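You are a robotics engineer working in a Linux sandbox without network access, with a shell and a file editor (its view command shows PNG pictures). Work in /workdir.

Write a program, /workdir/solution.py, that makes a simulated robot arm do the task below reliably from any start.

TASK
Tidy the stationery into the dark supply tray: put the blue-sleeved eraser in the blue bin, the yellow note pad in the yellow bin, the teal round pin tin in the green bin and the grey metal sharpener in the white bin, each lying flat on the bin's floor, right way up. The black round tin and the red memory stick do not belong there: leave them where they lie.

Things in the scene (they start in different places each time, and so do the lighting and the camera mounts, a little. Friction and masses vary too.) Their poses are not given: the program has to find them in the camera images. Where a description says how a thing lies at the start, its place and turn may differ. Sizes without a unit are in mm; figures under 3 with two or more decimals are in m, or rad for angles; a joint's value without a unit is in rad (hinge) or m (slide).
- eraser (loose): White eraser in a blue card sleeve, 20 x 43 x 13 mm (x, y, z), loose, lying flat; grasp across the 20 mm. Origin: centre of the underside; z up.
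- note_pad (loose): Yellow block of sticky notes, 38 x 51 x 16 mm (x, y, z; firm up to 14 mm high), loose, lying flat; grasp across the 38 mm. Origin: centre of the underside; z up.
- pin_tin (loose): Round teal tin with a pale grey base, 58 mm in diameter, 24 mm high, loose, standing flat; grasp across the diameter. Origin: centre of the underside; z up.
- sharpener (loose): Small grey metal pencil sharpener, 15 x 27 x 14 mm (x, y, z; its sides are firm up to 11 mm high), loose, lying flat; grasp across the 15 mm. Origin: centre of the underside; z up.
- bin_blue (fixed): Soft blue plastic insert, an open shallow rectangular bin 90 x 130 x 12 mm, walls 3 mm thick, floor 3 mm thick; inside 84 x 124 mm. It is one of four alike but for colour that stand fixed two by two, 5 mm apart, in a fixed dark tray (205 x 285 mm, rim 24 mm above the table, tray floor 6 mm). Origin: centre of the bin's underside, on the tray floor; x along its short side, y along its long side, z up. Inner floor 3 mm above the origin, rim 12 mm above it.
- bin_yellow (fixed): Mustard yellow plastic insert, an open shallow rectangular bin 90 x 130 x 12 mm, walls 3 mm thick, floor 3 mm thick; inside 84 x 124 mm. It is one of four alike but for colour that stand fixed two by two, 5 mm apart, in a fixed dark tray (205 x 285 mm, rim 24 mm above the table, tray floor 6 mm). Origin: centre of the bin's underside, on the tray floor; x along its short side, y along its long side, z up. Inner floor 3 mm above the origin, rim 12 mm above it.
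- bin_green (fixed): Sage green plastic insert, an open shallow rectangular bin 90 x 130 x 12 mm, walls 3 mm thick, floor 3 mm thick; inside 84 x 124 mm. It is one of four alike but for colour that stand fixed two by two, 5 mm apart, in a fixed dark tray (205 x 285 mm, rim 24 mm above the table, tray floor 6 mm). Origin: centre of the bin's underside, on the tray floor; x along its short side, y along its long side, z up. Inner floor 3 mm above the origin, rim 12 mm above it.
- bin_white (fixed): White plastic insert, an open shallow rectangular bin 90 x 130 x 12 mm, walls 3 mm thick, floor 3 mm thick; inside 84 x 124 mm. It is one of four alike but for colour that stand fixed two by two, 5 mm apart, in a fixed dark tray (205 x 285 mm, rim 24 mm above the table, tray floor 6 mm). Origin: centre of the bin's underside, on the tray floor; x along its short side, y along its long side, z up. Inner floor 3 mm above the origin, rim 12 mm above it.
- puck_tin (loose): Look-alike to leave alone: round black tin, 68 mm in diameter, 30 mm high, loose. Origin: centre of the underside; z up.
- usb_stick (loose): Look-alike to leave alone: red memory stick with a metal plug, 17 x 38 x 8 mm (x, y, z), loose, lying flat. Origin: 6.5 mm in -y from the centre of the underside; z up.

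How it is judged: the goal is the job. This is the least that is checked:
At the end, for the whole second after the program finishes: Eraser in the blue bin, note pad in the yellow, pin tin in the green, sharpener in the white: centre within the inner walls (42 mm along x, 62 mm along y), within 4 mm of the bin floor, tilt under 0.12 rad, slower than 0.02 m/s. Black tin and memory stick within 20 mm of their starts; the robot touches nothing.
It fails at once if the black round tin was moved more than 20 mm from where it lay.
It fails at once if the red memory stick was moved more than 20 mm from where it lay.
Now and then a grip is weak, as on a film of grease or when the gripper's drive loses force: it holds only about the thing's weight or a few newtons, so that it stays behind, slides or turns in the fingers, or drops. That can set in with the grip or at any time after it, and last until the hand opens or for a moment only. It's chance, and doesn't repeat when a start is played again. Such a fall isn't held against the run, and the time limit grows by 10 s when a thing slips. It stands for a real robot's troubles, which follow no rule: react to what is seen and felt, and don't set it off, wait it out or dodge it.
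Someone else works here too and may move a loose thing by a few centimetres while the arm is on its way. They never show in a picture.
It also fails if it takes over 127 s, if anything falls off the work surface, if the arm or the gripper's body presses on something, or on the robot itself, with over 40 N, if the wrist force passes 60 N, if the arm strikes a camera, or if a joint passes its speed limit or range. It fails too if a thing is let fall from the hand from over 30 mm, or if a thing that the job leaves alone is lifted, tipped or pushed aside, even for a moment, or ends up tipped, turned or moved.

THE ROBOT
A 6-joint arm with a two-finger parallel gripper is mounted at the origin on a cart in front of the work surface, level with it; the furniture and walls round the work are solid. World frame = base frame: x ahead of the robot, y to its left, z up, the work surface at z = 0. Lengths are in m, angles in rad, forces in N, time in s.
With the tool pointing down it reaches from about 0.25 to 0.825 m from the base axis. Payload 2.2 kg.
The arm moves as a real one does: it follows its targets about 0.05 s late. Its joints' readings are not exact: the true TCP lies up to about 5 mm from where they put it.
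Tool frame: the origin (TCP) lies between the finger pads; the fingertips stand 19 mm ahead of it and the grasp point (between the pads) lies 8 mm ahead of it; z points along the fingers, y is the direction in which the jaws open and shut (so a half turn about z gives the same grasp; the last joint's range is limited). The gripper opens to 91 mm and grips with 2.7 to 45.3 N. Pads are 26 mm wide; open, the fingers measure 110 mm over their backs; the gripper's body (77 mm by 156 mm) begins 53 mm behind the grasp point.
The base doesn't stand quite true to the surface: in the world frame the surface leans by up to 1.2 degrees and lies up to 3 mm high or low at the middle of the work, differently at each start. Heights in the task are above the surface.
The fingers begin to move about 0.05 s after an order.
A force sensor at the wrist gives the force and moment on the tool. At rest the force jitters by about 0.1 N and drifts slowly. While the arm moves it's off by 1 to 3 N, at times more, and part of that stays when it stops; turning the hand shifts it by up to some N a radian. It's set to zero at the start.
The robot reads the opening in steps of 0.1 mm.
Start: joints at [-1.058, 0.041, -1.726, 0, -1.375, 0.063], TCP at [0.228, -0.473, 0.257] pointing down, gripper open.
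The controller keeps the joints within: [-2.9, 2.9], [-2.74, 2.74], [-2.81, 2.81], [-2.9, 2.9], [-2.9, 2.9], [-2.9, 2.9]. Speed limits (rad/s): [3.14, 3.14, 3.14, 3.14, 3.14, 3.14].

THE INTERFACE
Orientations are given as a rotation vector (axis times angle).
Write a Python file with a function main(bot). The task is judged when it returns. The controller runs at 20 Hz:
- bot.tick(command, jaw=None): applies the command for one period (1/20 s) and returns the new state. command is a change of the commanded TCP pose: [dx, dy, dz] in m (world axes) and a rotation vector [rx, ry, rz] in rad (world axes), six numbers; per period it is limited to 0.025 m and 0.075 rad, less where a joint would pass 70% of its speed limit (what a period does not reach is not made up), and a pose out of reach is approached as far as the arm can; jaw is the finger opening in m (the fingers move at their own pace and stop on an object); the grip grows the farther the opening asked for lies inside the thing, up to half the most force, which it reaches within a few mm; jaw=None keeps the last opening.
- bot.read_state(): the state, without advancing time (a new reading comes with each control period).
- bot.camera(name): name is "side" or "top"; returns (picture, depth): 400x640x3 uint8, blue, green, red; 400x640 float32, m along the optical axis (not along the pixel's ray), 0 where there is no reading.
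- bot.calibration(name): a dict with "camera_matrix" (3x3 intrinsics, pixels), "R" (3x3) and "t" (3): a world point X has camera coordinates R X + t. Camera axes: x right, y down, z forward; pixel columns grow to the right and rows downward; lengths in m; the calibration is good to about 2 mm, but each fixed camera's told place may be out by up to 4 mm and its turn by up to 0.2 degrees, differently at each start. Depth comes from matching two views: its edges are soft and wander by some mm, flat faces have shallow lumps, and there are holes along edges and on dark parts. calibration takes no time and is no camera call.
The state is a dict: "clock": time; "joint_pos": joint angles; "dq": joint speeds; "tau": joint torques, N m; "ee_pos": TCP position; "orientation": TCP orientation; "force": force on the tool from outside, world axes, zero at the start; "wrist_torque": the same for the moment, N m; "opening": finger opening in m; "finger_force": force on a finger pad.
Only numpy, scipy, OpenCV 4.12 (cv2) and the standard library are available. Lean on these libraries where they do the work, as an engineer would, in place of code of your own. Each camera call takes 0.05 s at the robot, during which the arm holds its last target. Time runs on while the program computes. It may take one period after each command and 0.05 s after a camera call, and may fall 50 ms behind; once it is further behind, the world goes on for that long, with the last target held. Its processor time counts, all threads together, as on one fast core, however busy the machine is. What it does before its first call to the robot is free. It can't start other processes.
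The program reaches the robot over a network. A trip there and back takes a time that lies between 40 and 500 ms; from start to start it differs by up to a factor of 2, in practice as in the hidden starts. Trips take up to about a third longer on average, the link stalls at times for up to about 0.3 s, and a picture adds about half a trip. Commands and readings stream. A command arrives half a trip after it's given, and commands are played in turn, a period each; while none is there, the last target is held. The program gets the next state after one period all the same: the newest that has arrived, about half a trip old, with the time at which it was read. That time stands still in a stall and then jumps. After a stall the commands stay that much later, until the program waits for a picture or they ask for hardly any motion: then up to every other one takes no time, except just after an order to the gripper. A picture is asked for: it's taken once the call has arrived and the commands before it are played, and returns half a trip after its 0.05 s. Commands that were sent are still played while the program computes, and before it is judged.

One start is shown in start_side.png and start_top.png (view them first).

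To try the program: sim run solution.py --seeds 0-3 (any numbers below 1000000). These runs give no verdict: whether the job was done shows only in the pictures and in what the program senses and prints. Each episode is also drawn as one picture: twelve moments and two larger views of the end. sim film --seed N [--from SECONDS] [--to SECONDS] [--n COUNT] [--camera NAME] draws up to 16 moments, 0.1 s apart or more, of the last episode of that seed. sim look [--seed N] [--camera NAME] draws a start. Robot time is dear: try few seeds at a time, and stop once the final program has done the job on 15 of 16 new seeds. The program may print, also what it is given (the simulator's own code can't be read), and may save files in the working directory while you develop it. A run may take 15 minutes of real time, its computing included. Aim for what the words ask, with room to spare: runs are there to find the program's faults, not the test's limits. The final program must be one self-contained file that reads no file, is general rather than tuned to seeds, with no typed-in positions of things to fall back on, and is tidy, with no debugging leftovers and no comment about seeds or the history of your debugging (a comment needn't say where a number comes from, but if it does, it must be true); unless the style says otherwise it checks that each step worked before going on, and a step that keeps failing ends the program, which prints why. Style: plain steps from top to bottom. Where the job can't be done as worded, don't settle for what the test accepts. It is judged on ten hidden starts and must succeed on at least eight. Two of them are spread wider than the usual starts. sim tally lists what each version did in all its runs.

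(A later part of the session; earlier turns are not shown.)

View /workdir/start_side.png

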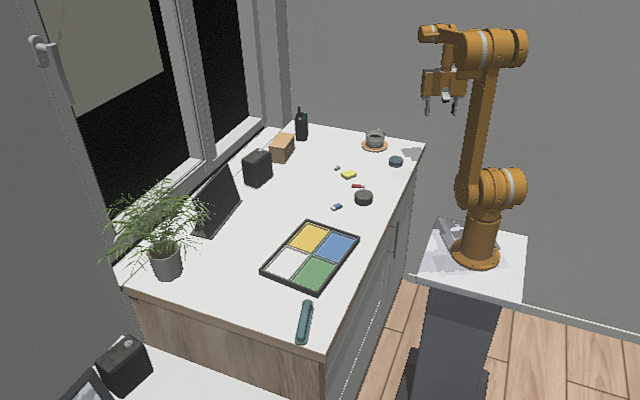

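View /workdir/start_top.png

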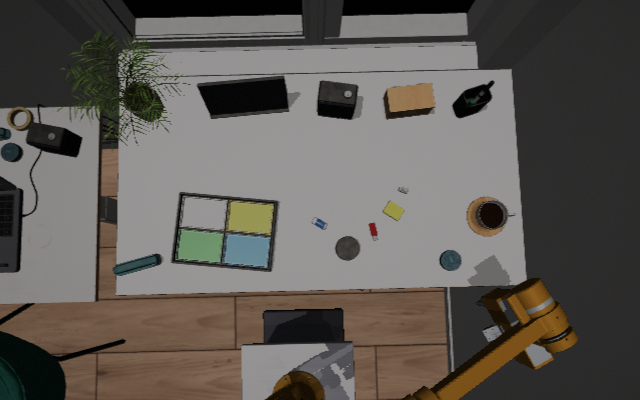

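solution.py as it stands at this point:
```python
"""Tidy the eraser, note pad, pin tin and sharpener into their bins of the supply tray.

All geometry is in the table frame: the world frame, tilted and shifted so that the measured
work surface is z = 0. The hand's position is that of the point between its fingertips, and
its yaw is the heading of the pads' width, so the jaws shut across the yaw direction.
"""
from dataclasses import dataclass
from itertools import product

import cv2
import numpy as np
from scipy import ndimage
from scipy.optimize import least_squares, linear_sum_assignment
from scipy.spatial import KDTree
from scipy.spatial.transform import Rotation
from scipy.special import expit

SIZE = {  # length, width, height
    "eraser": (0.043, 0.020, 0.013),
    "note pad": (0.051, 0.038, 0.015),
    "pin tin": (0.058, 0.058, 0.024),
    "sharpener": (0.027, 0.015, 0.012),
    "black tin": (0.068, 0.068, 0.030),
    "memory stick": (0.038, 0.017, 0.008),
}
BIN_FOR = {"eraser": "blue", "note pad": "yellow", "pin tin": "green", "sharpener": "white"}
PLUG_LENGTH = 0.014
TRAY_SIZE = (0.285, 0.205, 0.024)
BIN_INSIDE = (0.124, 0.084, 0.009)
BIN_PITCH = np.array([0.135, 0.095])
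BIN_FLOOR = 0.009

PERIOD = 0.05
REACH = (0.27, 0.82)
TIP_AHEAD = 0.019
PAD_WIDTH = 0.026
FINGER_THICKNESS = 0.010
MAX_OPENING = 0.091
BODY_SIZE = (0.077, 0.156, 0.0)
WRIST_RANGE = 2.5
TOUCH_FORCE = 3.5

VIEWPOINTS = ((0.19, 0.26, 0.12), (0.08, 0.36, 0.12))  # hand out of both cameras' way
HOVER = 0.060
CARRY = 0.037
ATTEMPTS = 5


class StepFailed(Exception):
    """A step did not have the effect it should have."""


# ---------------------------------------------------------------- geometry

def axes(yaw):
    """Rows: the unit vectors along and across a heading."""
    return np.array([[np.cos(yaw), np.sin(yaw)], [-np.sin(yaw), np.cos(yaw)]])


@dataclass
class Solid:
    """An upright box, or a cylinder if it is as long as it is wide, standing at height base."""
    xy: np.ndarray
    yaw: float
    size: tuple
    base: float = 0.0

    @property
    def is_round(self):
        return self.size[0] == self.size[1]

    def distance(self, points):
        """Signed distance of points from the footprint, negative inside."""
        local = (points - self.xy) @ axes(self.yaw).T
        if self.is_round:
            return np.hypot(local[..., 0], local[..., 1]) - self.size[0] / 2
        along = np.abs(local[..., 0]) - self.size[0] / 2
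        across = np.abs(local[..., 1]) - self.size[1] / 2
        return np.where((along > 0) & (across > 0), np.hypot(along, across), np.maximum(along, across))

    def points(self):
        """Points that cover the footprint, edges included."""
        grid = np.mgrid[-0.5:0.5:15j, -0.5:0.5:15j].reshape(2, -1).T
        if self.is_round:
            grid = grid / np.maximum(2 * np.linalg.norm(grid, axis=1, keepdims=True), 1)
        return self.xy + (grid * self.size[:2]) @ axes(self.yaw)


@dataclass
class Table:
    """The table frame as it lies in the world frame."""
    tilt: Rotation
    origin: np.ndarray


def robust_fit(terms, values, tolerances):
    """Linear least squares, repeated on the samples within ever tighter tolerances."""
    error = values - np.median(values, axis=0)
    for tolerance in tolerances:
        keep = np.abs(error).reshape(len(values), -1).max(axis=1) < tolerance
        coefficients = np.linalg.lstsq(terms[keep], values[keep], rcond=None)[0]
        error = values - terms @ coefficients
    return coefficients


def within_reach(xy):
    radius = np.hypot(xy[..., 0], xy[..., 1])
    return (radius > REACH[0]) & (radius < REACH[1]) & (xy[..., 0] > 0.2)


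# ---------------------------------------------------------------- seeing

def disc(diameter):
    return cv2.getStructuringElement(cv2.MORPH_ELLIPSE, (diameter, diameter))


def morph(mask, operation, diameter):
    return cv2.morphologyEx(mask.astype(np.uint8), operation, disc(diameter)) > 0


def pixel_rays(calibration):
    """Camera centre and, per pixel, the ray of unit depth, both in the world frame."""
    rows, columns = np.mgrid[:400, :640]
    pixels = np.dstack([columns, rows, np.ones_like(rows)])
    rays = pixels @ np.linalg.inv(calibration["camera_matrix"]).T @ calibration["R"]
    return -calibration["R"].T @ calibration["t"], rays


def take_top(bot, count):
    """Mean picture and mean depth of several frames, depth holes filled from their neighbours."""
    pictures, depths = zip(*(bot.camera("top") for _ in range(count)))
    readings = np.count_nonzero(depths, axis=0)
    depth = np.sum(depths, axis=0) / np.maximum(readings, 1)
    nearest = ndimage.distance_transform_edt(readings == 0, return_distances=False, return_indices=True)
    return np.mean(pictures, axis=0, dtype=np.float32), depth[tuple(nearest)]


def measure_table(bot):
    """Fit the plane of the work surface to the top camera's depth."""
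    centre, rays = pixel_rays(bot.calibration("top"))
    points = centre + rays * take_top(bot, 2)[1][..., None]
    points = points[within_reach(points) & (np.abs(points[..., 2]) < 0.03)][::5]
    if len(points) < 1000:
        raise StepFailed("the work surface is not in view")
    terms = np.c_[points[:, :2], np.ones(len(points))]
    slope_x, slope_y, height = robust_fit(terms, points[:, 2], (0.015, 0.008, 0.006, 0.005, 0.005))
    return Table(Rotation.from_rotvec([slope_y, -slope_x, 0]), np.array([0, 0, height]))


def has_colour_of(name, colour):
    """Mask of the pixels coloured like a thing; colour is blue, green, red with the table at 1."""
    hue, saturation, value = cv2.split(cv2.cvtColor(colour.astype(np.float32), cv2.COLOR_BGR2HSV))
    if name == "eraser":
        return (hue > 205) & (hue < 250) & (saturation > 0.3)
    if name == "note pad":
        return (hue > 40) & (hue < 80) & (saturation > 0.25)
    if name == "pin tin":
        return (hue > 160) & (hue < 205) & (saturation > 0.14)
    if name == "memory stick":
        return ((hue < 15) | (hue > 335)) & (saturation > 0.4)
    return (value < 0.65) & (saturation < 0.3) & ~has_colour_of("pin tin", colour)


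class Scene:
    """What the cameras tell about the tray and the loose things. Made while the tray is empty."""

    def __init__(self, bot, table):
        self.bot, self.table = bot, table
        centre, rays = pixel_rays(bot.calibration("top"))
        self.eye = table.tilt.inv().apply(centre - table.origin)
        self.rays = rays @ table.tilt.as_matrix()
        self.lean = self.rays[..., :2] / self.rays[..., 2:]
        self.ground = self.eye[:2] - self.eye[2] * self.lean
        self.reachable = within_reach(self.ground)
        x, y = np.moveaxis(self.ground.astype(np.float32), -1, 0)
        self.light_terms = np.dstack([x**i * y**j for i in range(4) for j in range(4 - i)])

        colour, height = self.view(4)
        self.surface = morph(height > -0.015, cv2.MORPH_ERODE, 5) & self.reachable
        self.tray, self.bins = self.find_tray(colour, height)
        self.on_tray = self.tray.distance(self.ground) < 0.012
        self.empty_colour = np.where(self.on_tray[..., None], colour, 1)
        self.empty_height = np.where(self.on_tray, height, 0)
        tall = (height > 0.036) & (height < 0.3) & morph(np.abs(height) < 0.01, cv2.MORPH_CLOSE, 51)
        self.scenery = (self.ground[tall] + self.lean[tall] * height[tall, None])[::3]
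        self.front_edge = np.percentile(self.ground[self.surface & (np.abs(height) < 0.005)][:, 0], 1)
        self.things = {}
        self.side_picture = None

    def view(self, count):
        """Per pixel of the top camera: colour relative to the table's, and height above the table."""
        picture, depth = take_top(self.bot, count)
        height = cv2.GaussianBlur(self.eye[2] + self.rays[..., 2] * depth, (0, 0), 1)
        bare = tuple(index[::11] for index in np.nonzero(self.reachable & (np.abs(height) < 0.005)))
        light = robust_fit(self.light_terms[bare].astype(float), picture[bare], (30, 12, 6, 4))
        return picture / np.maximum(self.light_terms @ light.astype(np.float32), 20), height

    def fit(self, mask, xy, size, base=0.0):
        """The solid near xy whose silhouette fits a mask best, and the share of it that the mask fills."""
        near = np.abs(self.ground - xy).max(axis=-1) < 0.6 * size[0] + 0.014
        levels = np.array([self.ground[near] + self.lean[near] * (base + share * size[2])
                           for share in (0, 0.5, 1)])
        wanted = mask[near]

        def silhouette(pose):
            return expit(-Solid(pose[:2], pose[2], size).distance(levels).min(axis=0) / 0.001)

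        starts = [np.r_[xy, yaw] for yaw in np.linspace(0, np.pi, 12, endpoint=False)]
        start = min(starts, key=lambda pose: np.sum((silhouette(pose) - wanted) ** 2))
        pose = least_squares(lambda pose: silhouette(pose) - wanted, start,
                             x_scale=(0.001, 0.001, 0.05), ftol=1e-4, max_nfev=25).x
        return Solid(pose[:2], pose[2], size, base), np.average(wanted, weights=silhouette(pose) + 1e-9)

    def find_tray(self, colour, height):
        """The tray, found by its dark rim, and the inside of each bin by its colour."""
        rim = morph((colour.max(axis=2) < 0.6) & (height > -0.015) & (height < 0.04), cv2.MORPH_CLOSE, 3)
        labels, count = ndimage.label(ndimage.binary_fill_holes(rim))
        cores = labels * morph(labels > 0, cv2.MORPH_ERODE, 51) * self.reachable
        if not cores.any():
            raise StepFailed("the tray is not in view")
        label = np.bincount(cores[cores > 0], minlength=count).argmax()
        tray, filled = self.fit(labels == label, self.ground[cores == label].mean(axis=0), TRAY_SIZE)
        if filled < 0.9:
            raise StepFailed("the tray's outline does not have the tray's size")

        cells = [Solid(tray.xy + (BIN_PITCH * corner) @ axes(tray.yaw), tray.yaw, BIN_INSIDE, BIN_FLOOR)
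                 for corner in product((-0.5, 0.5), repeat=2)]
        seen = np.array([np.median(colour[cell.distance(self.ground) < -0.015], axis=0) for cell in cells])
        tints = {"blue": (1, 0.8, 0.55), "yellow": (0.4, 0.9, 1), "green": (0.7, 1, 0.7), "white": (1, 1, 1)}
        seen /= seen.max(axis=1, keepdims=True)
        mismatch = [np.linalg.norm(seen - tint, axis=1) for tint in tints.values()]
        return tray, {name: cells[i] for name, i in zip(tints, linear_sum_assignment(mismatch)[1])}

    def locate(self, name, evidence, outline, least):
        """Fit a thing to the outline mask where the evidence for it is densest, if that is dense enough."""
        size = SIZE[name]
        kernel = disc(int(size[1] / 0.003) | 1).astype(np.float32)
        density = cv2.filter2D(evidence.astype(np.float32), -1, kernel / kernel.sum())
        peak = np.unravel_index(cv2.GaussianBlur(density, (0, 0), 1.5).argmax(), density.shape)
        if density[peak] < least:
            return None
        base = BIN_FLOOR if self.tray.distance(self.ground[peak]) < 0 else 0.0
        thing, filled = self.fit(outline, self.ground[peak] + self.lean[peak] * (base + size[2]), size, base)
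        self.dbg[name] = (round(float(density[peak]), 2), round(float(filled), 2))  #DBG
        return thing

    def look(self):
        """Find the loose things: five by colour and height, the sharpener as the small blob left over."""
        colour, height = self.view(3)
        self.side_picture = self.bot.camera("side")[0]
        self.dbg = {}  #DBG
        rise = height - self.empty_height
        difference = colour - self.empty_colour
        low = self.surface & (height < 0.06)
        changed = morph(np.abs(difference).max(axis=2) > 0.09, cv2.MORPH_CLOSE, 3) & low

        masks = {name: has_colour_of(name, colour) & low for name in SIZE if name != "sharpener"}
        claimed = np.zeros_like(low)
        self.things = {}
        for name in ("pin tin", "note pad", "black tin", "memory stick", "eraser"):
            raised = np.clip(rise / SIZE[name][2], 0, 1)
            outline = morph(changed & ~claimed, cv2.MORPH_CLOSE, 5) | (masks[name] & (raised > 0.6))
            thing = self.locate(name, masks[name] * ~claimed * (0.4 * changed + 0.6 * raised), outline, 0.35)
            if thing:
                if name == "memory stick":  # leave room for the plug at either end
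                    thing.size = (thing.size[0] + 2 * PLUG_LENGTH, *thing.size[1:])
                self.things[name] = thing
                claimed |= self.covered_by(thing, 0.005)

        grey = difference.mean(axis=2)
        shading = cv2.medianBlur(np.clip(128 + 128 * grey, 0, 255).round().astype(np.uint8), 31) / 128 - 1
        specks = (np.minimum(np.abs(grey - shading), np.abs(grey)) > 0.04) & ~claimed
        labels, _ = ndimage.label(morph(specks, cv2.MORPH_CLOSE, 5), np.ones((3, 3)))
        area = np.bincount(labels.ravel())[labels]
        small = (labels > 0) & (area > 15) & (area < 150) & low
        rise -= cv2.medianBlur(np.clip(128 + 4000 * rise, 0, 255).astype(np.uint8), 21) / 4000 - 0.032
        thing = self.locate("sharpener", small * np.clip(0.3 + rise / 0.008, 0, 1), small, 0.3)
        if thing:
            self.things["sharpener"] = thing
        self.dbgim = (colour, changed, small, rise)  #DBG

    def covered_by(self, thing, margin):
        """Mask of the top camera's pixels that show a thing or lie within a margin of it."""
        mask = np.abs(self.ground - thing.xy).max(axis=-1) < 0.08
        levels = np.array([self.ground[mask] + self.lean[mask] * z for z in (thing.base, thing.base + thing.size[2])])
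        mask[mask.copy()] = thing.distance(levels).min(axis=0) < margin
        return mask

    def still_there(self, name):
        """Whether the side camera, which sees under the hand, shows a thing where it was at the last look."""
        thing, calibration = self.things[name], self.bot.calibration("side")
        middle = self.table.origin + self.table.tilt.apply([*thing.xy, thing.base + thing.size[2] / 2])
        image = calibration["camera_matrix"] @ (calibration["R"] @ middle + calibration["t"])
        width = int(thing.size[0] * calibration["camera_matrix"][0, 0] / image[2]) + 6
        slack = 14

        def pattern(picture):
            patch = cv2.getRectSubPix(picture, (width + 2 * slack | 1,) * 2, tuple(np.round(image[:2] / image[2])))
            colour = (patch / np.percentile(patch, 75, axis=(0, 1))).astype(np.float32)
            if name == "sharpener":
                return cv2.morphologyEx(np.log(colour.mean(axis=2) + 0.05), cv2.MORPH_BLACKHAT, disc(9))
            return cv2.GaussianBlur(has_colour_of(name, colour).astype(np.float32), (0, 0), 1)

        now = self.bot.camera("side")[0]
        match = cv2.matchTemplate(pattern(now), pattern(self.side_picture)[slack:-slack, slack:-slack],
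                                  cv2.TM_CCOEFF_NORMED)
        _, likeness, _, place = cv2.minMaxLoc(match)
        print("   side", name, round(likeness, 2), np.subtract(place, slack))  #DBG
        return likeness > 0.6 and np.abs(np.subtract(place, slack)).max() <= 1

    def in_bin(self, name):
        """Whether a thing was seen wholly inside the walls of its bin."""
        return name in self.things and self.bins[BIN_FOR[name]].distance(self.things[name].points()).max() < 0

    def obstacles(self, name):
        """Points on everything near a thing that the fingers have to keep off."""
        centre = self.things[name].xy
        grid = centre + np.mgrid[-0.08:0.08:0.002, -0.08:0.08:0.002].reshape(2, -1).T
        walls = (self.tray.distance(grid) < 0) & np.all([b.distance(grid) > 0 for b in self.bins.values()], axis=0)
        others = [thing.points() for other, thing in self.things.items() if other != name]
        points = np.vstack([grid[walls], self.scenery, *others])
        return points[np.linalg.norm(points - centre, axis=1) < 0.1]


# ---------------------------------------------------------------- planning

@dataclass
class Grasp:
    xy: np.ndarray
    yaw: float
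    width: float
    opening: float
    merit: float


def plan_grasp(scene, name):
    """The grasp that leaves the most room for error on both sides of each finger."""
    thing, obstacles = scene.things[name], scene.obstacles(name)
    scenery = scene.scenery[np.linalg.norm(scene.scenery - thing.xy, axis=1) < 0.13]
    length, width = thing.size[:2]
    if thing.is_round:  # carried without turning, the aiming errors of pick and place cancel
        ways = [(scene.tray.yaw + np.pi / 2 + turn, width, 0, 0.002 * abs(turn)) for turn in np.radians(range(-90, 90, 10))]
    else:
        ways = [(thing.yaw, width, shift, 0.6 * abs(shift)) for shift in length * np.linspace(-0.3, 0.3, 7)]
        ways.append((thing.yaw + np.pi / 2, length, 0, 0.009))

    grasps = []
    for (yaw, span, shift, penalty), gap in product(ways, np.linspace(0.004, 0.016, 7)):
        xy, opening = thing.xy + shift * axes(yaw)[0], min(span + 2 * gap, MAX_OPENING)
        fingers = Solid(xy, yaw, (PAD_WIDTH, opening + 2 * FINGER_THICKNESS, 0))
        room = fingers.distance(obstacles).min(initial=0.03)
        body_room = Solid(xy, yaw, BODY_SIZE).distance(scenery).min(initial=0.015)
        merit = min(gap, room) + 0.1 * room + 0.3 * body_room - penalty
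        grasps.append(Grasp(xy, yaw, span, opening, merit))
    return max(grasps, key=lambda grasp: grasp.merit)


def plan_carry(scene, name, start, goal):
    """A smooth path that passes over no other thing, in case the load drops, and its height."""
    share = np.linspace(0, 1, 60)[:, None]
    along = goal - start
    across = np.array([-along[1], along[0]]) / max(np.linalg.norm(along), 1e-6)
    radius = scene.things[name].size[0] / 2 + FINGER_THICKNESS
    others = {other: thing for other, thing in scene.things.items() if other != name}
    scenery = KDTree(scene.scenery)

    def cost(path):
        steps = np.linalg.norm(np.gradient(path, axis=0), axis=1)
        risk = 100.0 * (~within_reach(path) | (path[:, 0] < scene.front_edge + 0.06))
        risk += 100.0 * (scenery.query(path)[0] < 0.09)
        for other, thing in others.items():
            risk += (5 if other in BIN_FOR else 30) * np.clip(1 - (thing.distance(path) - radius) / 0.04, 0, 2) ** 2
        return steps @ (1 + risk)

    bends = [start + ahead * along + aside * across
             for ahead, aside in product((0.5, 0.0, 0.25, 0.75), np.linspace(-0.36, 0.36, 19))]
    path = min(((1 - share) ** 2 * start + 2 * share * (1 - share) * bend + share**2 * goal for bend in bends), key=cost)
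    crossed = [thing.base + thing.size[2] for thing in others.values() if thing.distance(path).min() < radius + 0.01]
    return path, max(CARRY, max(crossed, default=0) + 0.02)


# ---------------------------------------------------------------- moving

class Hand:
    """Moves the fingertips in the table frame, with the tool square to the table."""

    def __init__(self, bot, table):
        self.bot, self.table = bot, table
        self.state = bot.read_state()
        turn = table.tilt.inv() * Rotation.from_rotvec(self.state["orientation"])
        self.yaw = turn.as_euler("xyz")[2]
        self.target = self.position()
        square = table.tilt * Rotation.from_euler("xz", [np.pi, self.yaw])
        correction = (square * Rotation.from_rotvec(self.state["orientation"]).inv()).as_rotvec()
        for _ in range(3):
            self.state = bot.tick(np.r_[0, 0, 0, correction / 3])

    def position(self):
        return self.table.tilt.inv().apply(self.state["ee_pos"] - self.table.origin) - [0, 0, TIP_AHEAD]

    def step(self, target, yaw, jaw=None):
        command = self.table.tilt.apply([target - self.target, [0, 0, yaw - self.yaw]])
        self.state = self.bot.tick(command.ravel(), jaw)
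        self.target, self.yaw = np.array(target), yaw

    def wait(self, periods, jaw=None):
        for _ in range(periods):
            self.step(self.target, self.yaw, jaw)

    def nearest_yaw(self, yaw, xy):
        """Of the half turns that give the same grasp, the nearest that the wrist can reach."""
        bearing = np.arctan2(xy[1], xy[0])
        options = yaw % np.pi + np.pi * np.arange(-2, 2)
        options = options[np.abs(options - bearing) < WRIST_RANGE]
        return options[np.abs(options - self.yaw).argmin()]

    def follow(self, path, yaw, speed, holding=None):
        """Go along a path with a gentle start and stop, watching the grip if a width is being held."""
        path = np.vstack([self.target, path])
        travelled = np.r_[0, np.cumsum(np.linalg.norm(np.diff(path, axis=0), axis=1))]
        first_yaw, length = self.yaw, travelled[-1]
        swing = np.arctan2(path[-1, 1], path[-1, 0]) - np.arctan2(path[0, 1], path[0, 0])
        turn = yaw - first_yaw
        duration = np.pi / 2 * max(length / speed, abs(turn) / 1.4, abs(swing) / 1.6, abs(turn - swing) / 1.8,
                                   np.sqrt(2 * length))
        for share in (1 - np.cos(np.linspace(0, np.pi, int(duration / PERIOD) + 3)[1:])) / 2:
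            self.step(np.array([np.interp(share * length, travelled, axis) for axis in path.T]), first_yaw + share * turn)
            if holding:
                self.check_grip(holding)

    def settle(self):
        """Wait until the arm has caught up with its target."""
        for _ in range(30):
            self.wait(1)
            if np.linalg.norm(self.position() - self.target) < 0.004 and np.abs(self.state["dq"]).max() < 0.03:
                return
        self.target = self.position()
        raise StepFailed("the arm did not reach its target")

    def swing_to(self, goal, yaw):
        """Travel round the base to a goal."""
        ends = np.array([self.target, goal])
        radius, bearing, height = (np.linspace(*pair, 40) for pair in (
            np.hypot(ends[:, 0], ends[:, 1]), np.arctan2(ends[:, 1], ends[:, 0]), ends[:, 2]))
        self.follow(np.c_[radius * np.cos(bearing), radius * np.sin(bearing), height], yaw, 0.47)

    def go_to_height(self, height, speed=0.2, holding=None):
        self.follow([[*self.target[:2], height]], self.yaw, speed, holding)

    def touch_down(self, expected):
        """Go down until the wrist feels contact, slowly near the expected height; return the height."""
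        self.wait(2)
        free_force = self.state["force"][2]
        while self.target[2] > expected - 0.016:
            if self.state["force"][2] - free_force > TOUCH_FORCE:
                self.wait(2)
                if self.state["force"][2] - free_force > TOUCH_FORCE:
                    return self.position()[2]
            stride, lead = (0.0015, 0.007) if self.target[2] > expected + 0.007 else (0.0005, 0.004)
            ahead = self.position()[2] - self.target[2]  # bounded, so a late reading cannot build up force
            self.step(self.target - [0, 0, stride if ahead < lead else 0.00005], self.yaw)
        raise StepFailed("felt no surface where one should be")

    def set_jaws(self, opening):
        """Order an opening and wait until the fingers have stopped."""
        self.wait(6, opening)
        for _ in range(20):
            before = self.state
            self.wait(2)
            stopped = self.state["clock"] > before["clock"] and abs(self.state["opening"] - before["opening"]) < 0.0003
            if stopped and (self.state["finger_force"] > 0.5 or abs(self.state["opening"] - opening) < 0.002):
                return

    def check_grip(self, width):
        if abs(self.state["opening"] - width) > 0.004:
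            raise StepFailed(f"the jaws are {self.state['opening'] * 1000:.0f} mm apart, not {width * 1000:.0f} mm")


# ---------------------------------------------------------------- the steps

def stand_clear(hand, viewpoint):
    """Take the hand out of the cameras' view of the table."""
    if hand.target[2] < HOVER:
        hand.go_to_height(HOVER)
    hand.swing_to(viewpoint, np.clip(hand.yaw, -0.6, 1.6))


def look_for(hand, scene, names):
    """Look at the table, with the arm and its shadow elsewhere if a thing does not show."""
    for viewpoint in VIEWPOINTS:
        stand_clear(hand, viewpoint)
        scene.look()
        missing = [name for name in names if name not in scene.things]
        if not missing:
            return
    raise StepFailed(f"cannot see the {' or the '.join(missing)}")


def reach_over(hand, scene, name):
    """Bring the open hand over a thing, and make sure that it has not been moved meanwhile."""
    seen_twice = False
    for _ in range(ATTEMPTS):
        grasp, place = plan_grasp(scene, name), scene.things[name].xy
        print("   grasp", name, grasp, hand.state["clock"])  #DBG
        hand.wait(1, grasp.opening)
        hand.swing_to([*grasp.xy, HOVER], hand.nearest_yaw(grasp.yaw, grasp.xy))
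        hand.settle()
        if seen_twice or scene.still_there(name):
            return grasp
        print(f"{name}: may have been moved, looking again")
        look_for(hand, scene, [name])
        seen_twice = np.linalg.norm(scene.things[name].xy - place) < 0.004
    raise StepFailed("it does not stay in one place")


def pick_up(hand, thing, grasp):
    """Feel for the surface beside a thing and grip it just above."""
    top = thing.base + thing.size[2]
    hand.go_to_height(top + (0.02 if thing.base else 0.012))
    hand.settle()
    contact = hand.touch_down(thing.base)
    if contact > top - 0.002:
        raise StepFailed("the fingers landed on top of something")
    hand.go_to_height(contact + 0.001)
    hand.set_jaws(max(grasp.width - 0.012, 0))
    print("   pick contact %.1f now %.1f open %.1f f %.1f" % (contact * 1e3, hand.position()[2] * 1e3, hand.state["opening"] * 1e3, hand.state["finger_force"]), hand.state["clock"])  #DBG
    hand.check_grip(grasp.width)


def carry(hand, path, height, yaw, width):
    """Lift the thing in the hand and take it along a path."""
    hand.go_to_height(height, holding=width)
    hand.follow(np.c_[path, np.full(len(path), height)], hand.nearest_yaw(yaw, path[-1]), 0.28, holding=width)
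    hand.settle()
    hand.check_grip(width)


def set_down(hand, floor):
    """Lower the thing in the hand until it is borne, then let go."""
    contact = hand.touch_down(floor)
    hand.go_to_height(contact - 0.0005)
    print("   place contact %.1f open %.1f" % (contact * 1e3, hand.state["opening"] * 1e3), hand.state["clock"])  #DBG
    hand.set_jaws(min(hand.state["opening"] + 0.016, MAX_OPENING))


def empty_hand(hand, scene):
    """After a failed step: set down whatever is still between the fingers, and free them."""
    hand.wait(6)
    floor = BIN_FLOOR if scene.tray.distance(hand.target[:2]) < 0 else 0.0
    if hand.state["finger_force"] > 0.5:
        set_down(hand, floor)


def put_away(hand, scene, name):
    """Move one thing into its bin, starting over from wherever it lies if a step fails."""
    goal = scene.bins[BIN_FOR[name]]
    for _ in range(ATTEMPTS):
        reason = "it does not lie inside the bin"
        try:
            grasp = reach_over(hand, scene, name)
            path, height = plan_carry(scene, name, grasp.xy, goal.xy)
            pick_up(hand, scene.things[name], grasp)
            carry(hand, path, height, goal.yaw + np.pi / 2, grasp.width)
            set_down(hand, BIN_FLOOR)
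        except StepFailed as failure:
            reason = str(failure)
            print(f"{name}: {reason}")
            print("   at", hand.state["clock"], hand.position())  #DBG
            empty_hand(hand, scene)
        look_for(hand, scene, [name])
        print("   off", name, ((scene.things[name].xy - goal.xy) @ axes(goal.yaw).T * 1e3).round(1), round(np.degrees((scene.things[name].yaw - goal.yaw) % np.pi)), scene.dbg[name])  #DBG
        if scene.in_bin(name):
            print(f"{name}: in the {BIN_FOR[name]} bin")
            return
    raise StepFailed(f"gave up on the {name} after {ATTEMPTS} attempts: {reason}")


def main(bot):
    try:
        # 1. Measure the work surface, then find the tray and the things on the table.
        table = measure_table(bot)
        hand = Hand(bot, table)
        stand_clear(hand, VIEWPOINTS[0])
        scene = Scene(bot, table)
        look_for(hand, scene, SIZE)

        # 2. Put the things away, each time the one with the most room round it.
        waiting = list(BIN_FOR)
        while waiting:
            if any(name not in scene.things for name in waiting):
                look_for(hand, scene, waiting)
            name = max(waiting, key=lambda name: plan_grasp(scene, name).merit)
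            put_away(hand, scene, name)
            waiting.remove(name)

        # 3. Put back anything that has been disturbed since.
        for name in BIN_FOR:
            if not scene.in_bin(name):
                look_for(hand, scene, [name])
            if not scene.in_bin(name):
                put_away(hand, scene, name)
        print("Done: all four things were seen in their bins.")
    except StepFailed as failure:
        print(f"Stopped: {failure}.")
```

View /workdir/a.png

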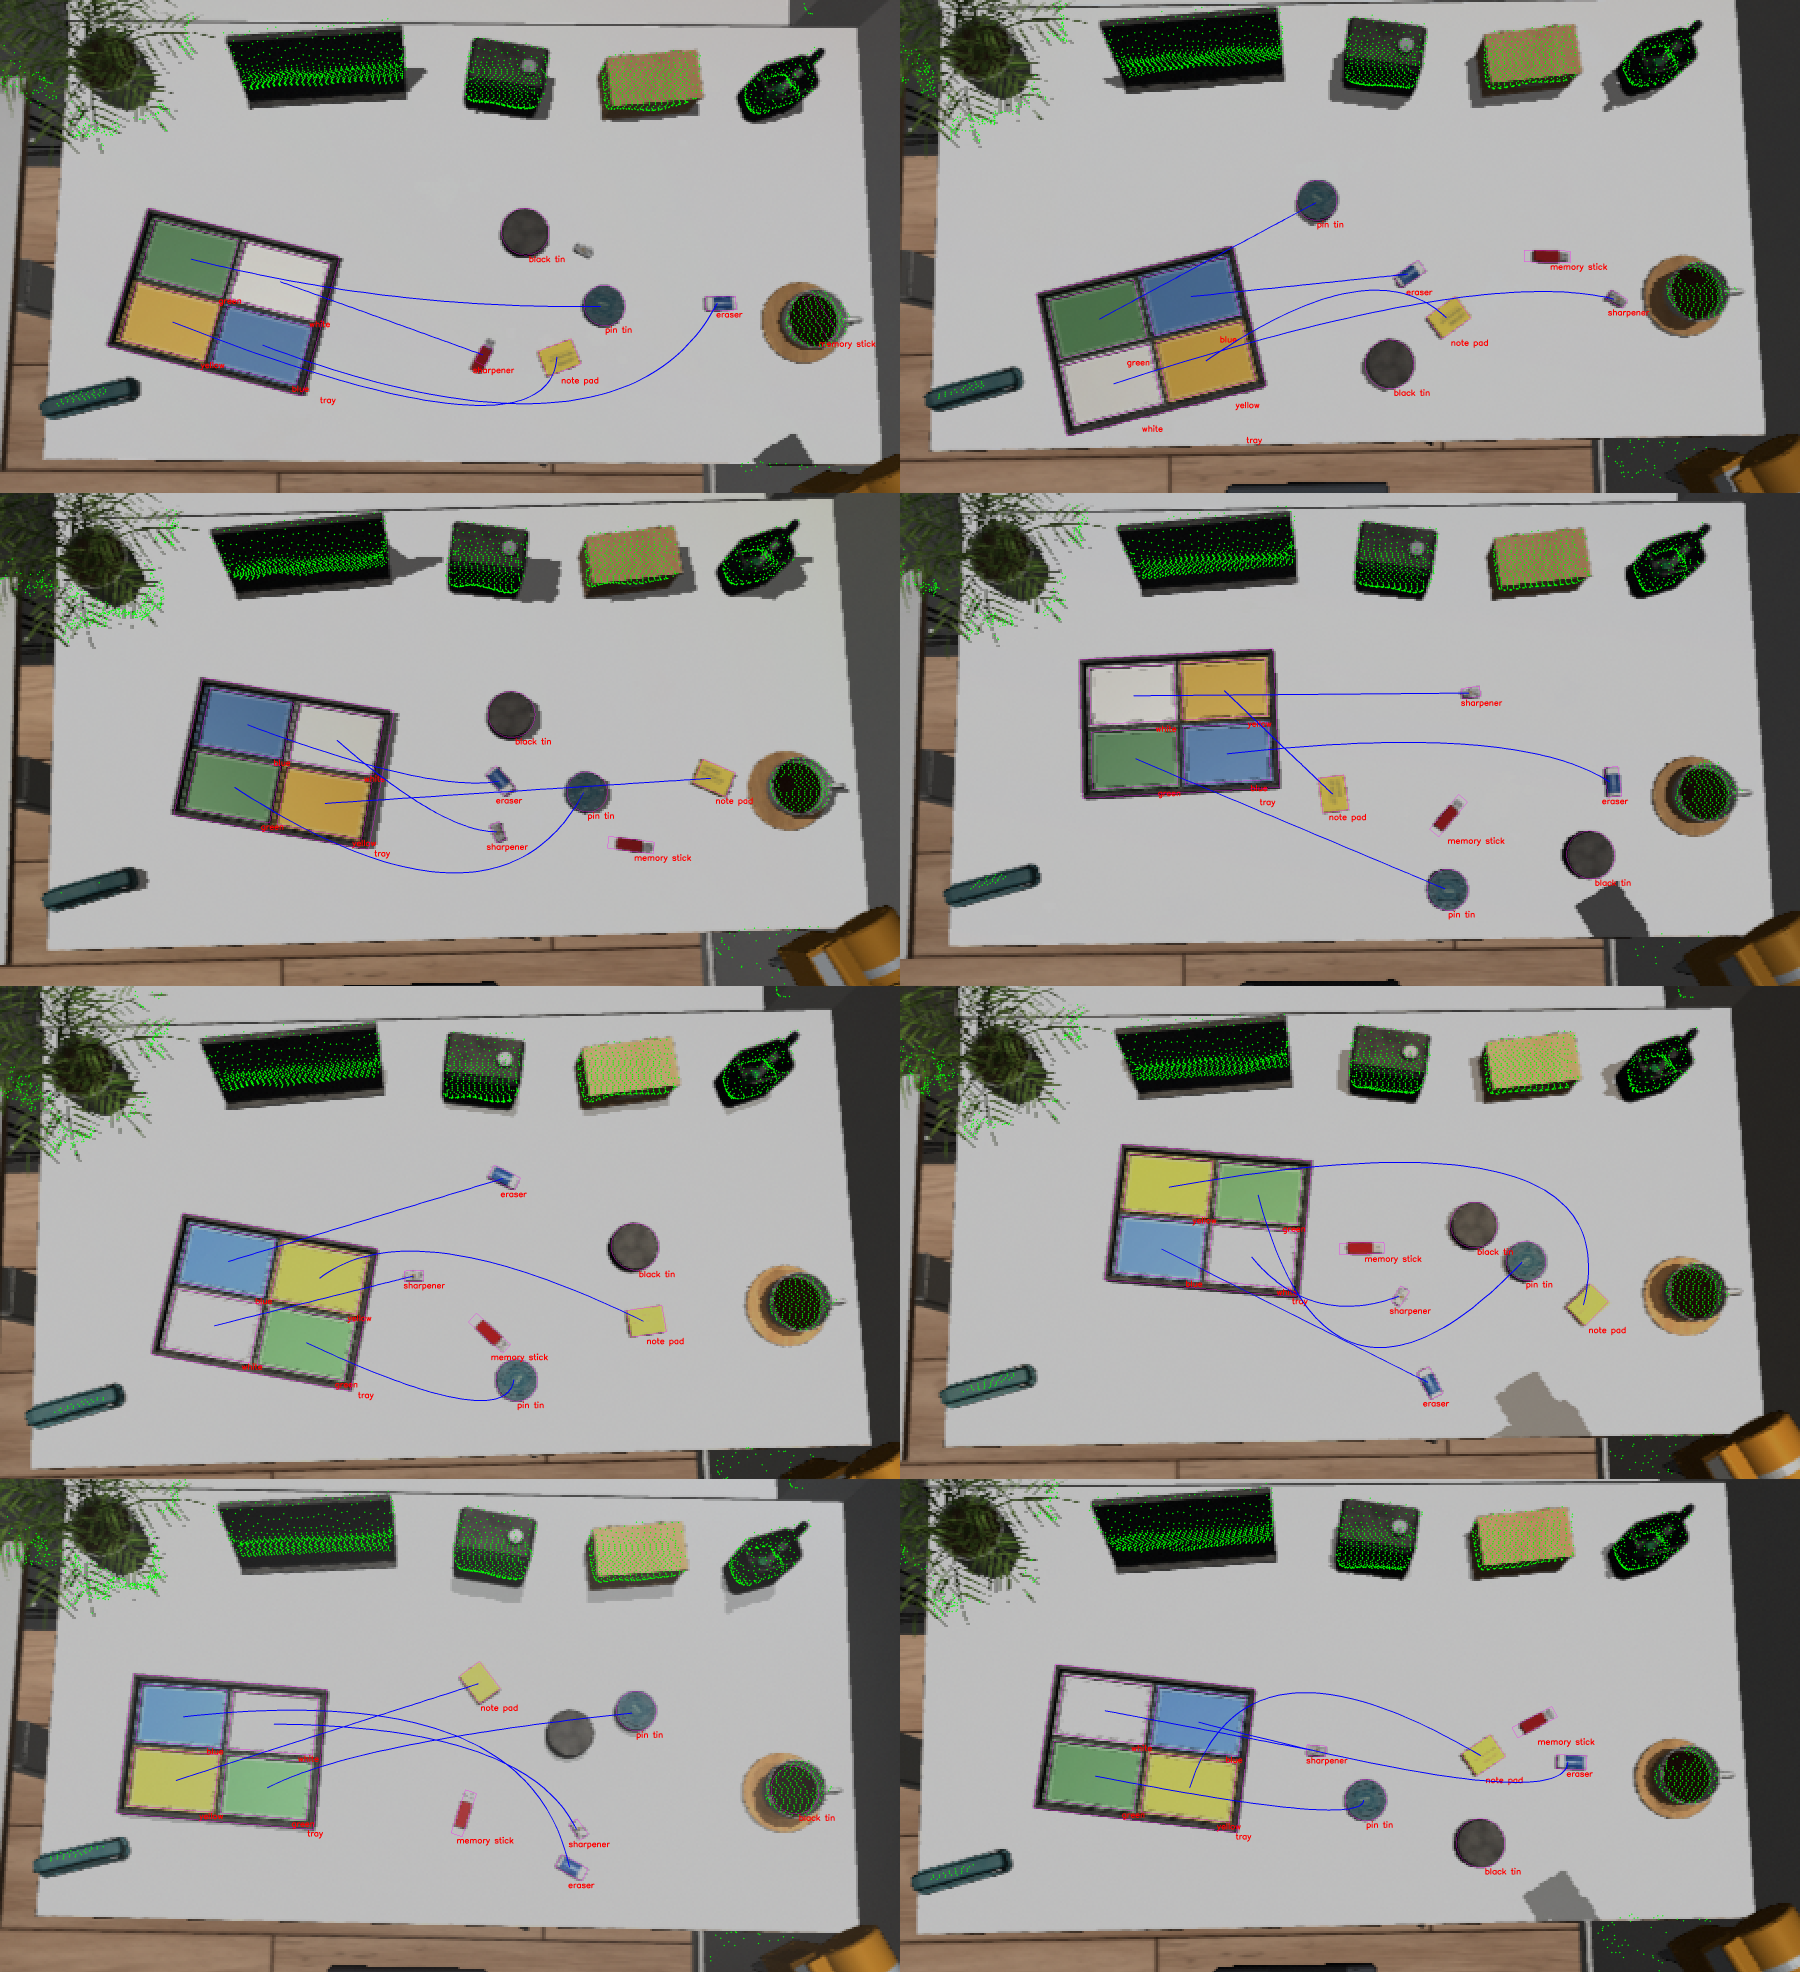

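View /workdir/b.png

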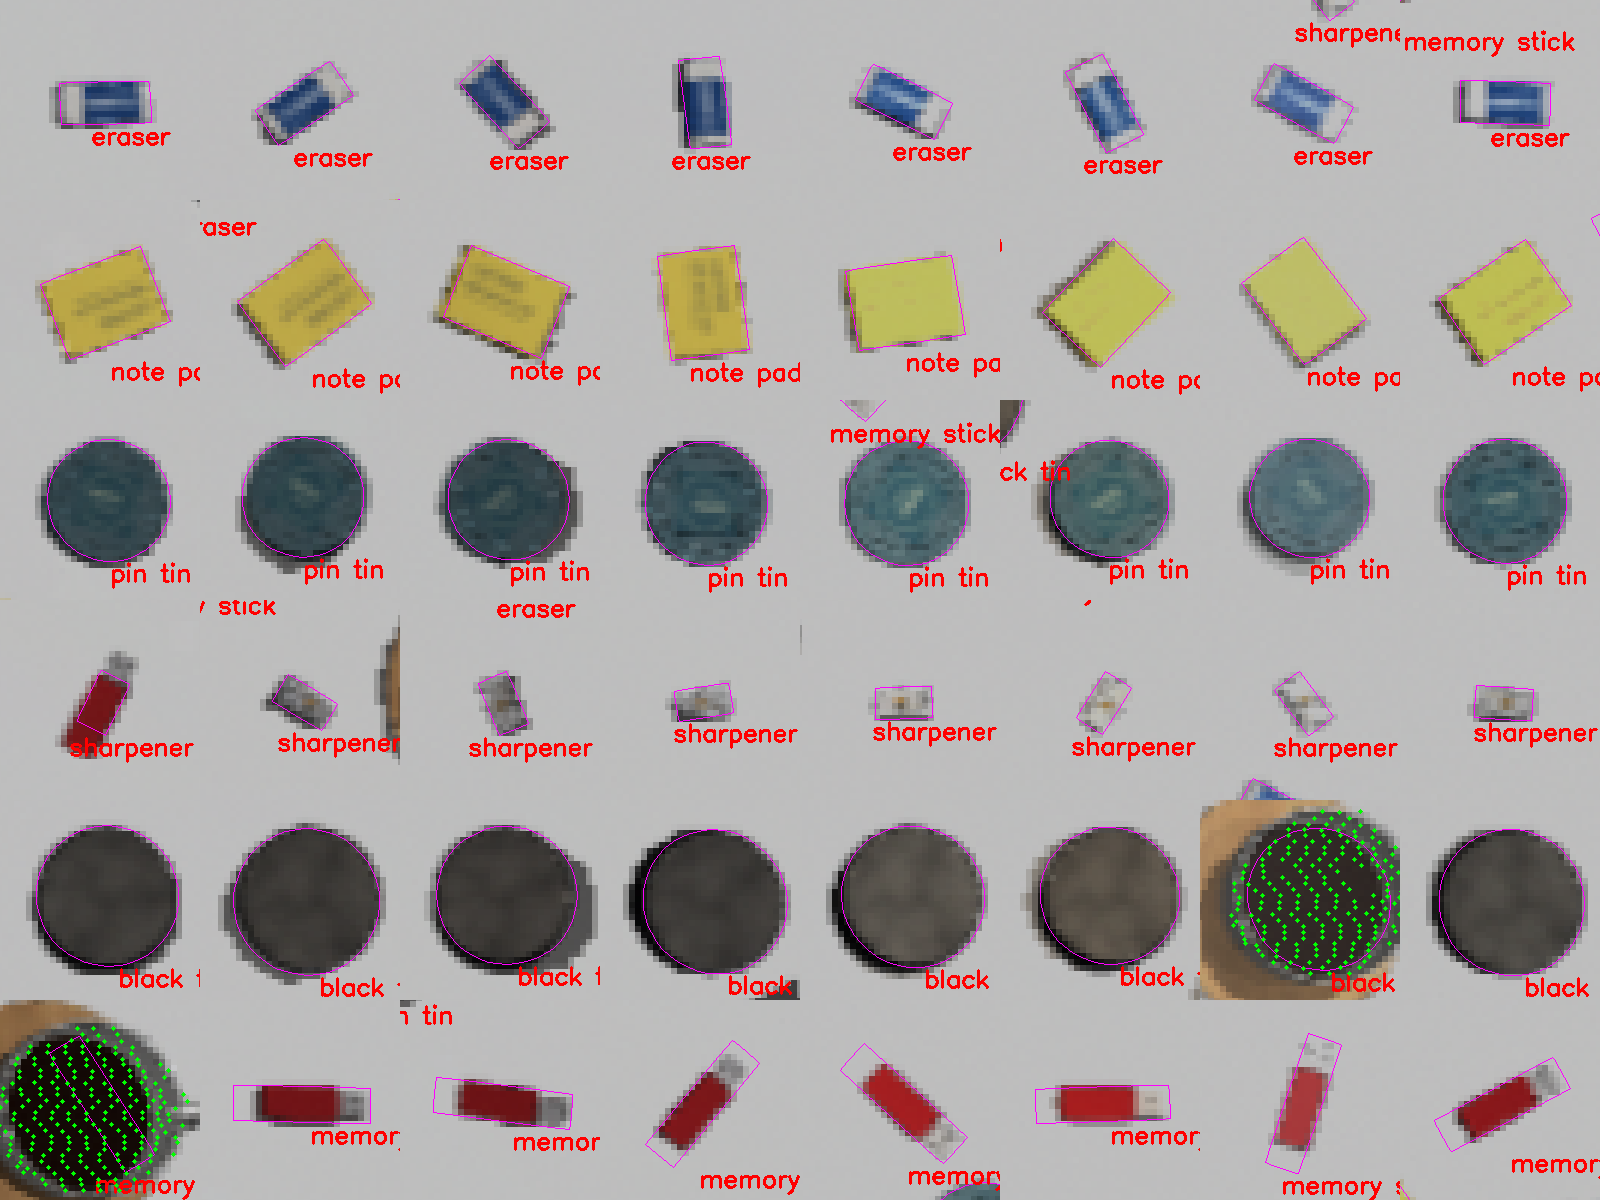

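```bash
cd /workdir; python3 - <<'E'
s=open('/workdir/solution.py').read()
def rep(a,b):
    global s
    assert a in s,a
    s=s.replace(a,b)
rep('''(0.038, 0.017, 0.008),''','''(0.051, 0.017, 0.008),  # with its plug''')
rep("PLUG_LENGTH = 0.014\n","")
rep('''                if name == "memory stick":  # leave room for the plug at either end
                    thing.size = (thing.size[0] + 2 * PLUG_LENGTH, *thing.size[1:])
''','')
rep('''        self.surface = morph(height > -0.015, cv2.MORPH_ERODE, 5) & self.reachable
''','')
rep('''        tall = (height > 0.036) & (height < 0.3) & morph(np.abs(height) < 0.01, cv2.MORPH_CLOSE, 51)
''','''
        # Whatever is wider or taller than the black tin is scenery: avoided, and never searched.
        standing = (np.abs(colour - 1).max(axis=2) > 0.15) & (height > 0.003) & ~self.on_tray
        bulky = morph(morph(standing, cv2.MORPH_CLOSE, 3), cv2.MORPH_OPEN, 31) | (height > 0.042)
        tall = bulky & (height > 0.03) & (height < 0.3)
        self.surface = morph((height > -0.015) & ~bulky, cv2.MORPH_ERODE, 5) & self.reachable
''')
rep("(saturation > 0.4)\n","(saturation > 0.4) & (value > 0.18)\n")
rep("max(axis=2) > 0.09, cv2","max(axis=2) > 0.07, cv2")
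rep("(area < 150) & low","(area < 150) & low & ~np.isin(labels, labels[morph(masks[\"memory stick\"], cv2.MORPH_OPEN, 3)])")
open('/workdir/solution.py','w').write(s)
E
OMP_NUM_THREADS=1 OPENBLAS_NUM_THREADS=1 python3 off.py | grep pin.tin\'
cat > mk.sh <<'E'
# development copy that records everything the program is given
cat solution.py - > dev.py <<'X'

_main=main
def main(bot):
    import pickle
    rec={'cal':{n:bot.calibration(n) for n in('top','side')},'pics':[],'log':[]}
    class W:
        calibration=staticmethod(bot.calibration);read_state=staticmethod(bot.read_state)
        def tick(s,c,jaw=None):
            r=bot.tick(c,jaw);rec['log'].append((c,jaw,r));return r
        def camera(s,n):
            r=bot.camera(n);rec['pics'].append((n,bot.read_state()['clock'],r));return r
    f='/workdir/data/r%.5f.pkl'%abs(rec['cal']['top']['t'][0]);print(f)
    try:_main(W())
    finally:pickle.dump(rec,open(f,'wb'))
X
E
sh mk.sh
python3 - <<'E'
import pickle,cv2,numpy as np
d=pickle.load(open('/workdir/data/s3.pkl','rb'))
o=[]
for n in ('top','side'):
    c=d[n+'c'];im=cv2.resize(d[n][0][0],None,fx=12,fy=12,interpolation=cv2.INTER_CUBIC)
    a=np.linspace(0,6.3,30)
    for z,col in((.045,(0,0,255)),(.06,(0,255,0))):
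        P=np.c_[.497+.041*np.cos(a),-.563+.041*np.sin(a),np.full(30,z-.006)];q=(P@c['R'].T+c['t'])@c['camera_matrix'].T;q=((q[:,:2]/q[:,2:]+.5)*12).astype('i4')
        cv2.polylines(im,[q],True,col,1)
    u,v=q.mean(0).astype(int);o.append(im[v-350:v+350,u-350:u+350])
cv2.imwrite('/workdir/c.png',np.hstack(o))
E
```

View /workdir/b.png

View /workdir/c.png

```text
 0 0.18 0.19 0.15 [0.67 0.01 0.  ] 0.317 {'pin tin': (0.94, 0.99), 'note pad': (0.94, 0.98), 'black tin': (0.97, 0.99), 'memory stick': (0.88, 0.96), 'eraser': (0.71, 0.95), 'sharpener': (0.99, 0.91)}
 1 0.17 0.18 0.13 [0.11 1.03 0.  ] 0.313 {'pin tin': (0.9, 0.99), 'note pad': (0.98, 0.99), 'black tin': (0.95, 1.0), 'memory stick': (0.99, 0.91), 'eraser': (0.78, 0.96), 'sharpener': (1.0, 0.94)}
 2 0.16 0.18 0.15 [ 0.9  -0.24  0.  ] 0.318 {'pin tin': (0.86, 0.99), 'note pad': (0.99, 0.99), 'black tin': (0.93, 0.99), 'memory stick': (1.0, 0.93), 'eraser': (0.97, 0.98), 'sharpener': (0.94, 0.97)}
 3 0.16 0.2 0.15 [ 0.16 -1.05  0.  ] 0.315 {'pin tin': (0.97, 0.99), 'note pad': (0.99, 0.98), 'black tin': (0.96, 0.99), 'memory stick': (0.91, 0.95), 'eraser': (0.93, 0.95), 'sharpener': (0.99, 0.9)}
 4 0.15 0.19 0.17 [-0.17  0.77  0.  ] 0.311 {'pin tin': (0.96, 0.99), 'note pad': (0.97, 0.98), 'black tin': (0.91, 0.99), 'memory stick': (0.93, 0.95), 'eraser': (0.84, 0.93), 'sharpener': (1.0, 0.87)}
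 5 0.16 0.19 0.14 [1.01 0.04 0.  ] 0.314 {'pin tin': (0.94, 0.99), 'note pad': (0.97, 0.99), 'black tin': (0.95, 0.99), 'memory stick': (0.53, 0.92), 'eraser': (0.84, 0.97), 'sharpener': (0.99, 0.91)}
 6 0.15 0.18 0.14 [0.13 0.82 0.  ] 0.317 {'pin tin': (0.89, 0.99), 'note pad': (0.96, 0.99), 'black tin': (0.92, 0.99), 'memory stick': (0.99, 0.95), 'eraser': (0.86, 0.97), 'sharpener': (0.99, 0.92)}
 7 0.15 0.19 0.14 [ 0.98 -0.8   0.  ] 0.317 {'pin tin': (0.96, 0.99), 'note pad': (0.94, 0.98), 'black tin': (0.94, 0.99), 'memory stick': (0.99, 0.93), 'eraser': (0.75, 0.91), 'sharpener': (0.98, 0.9)}
```

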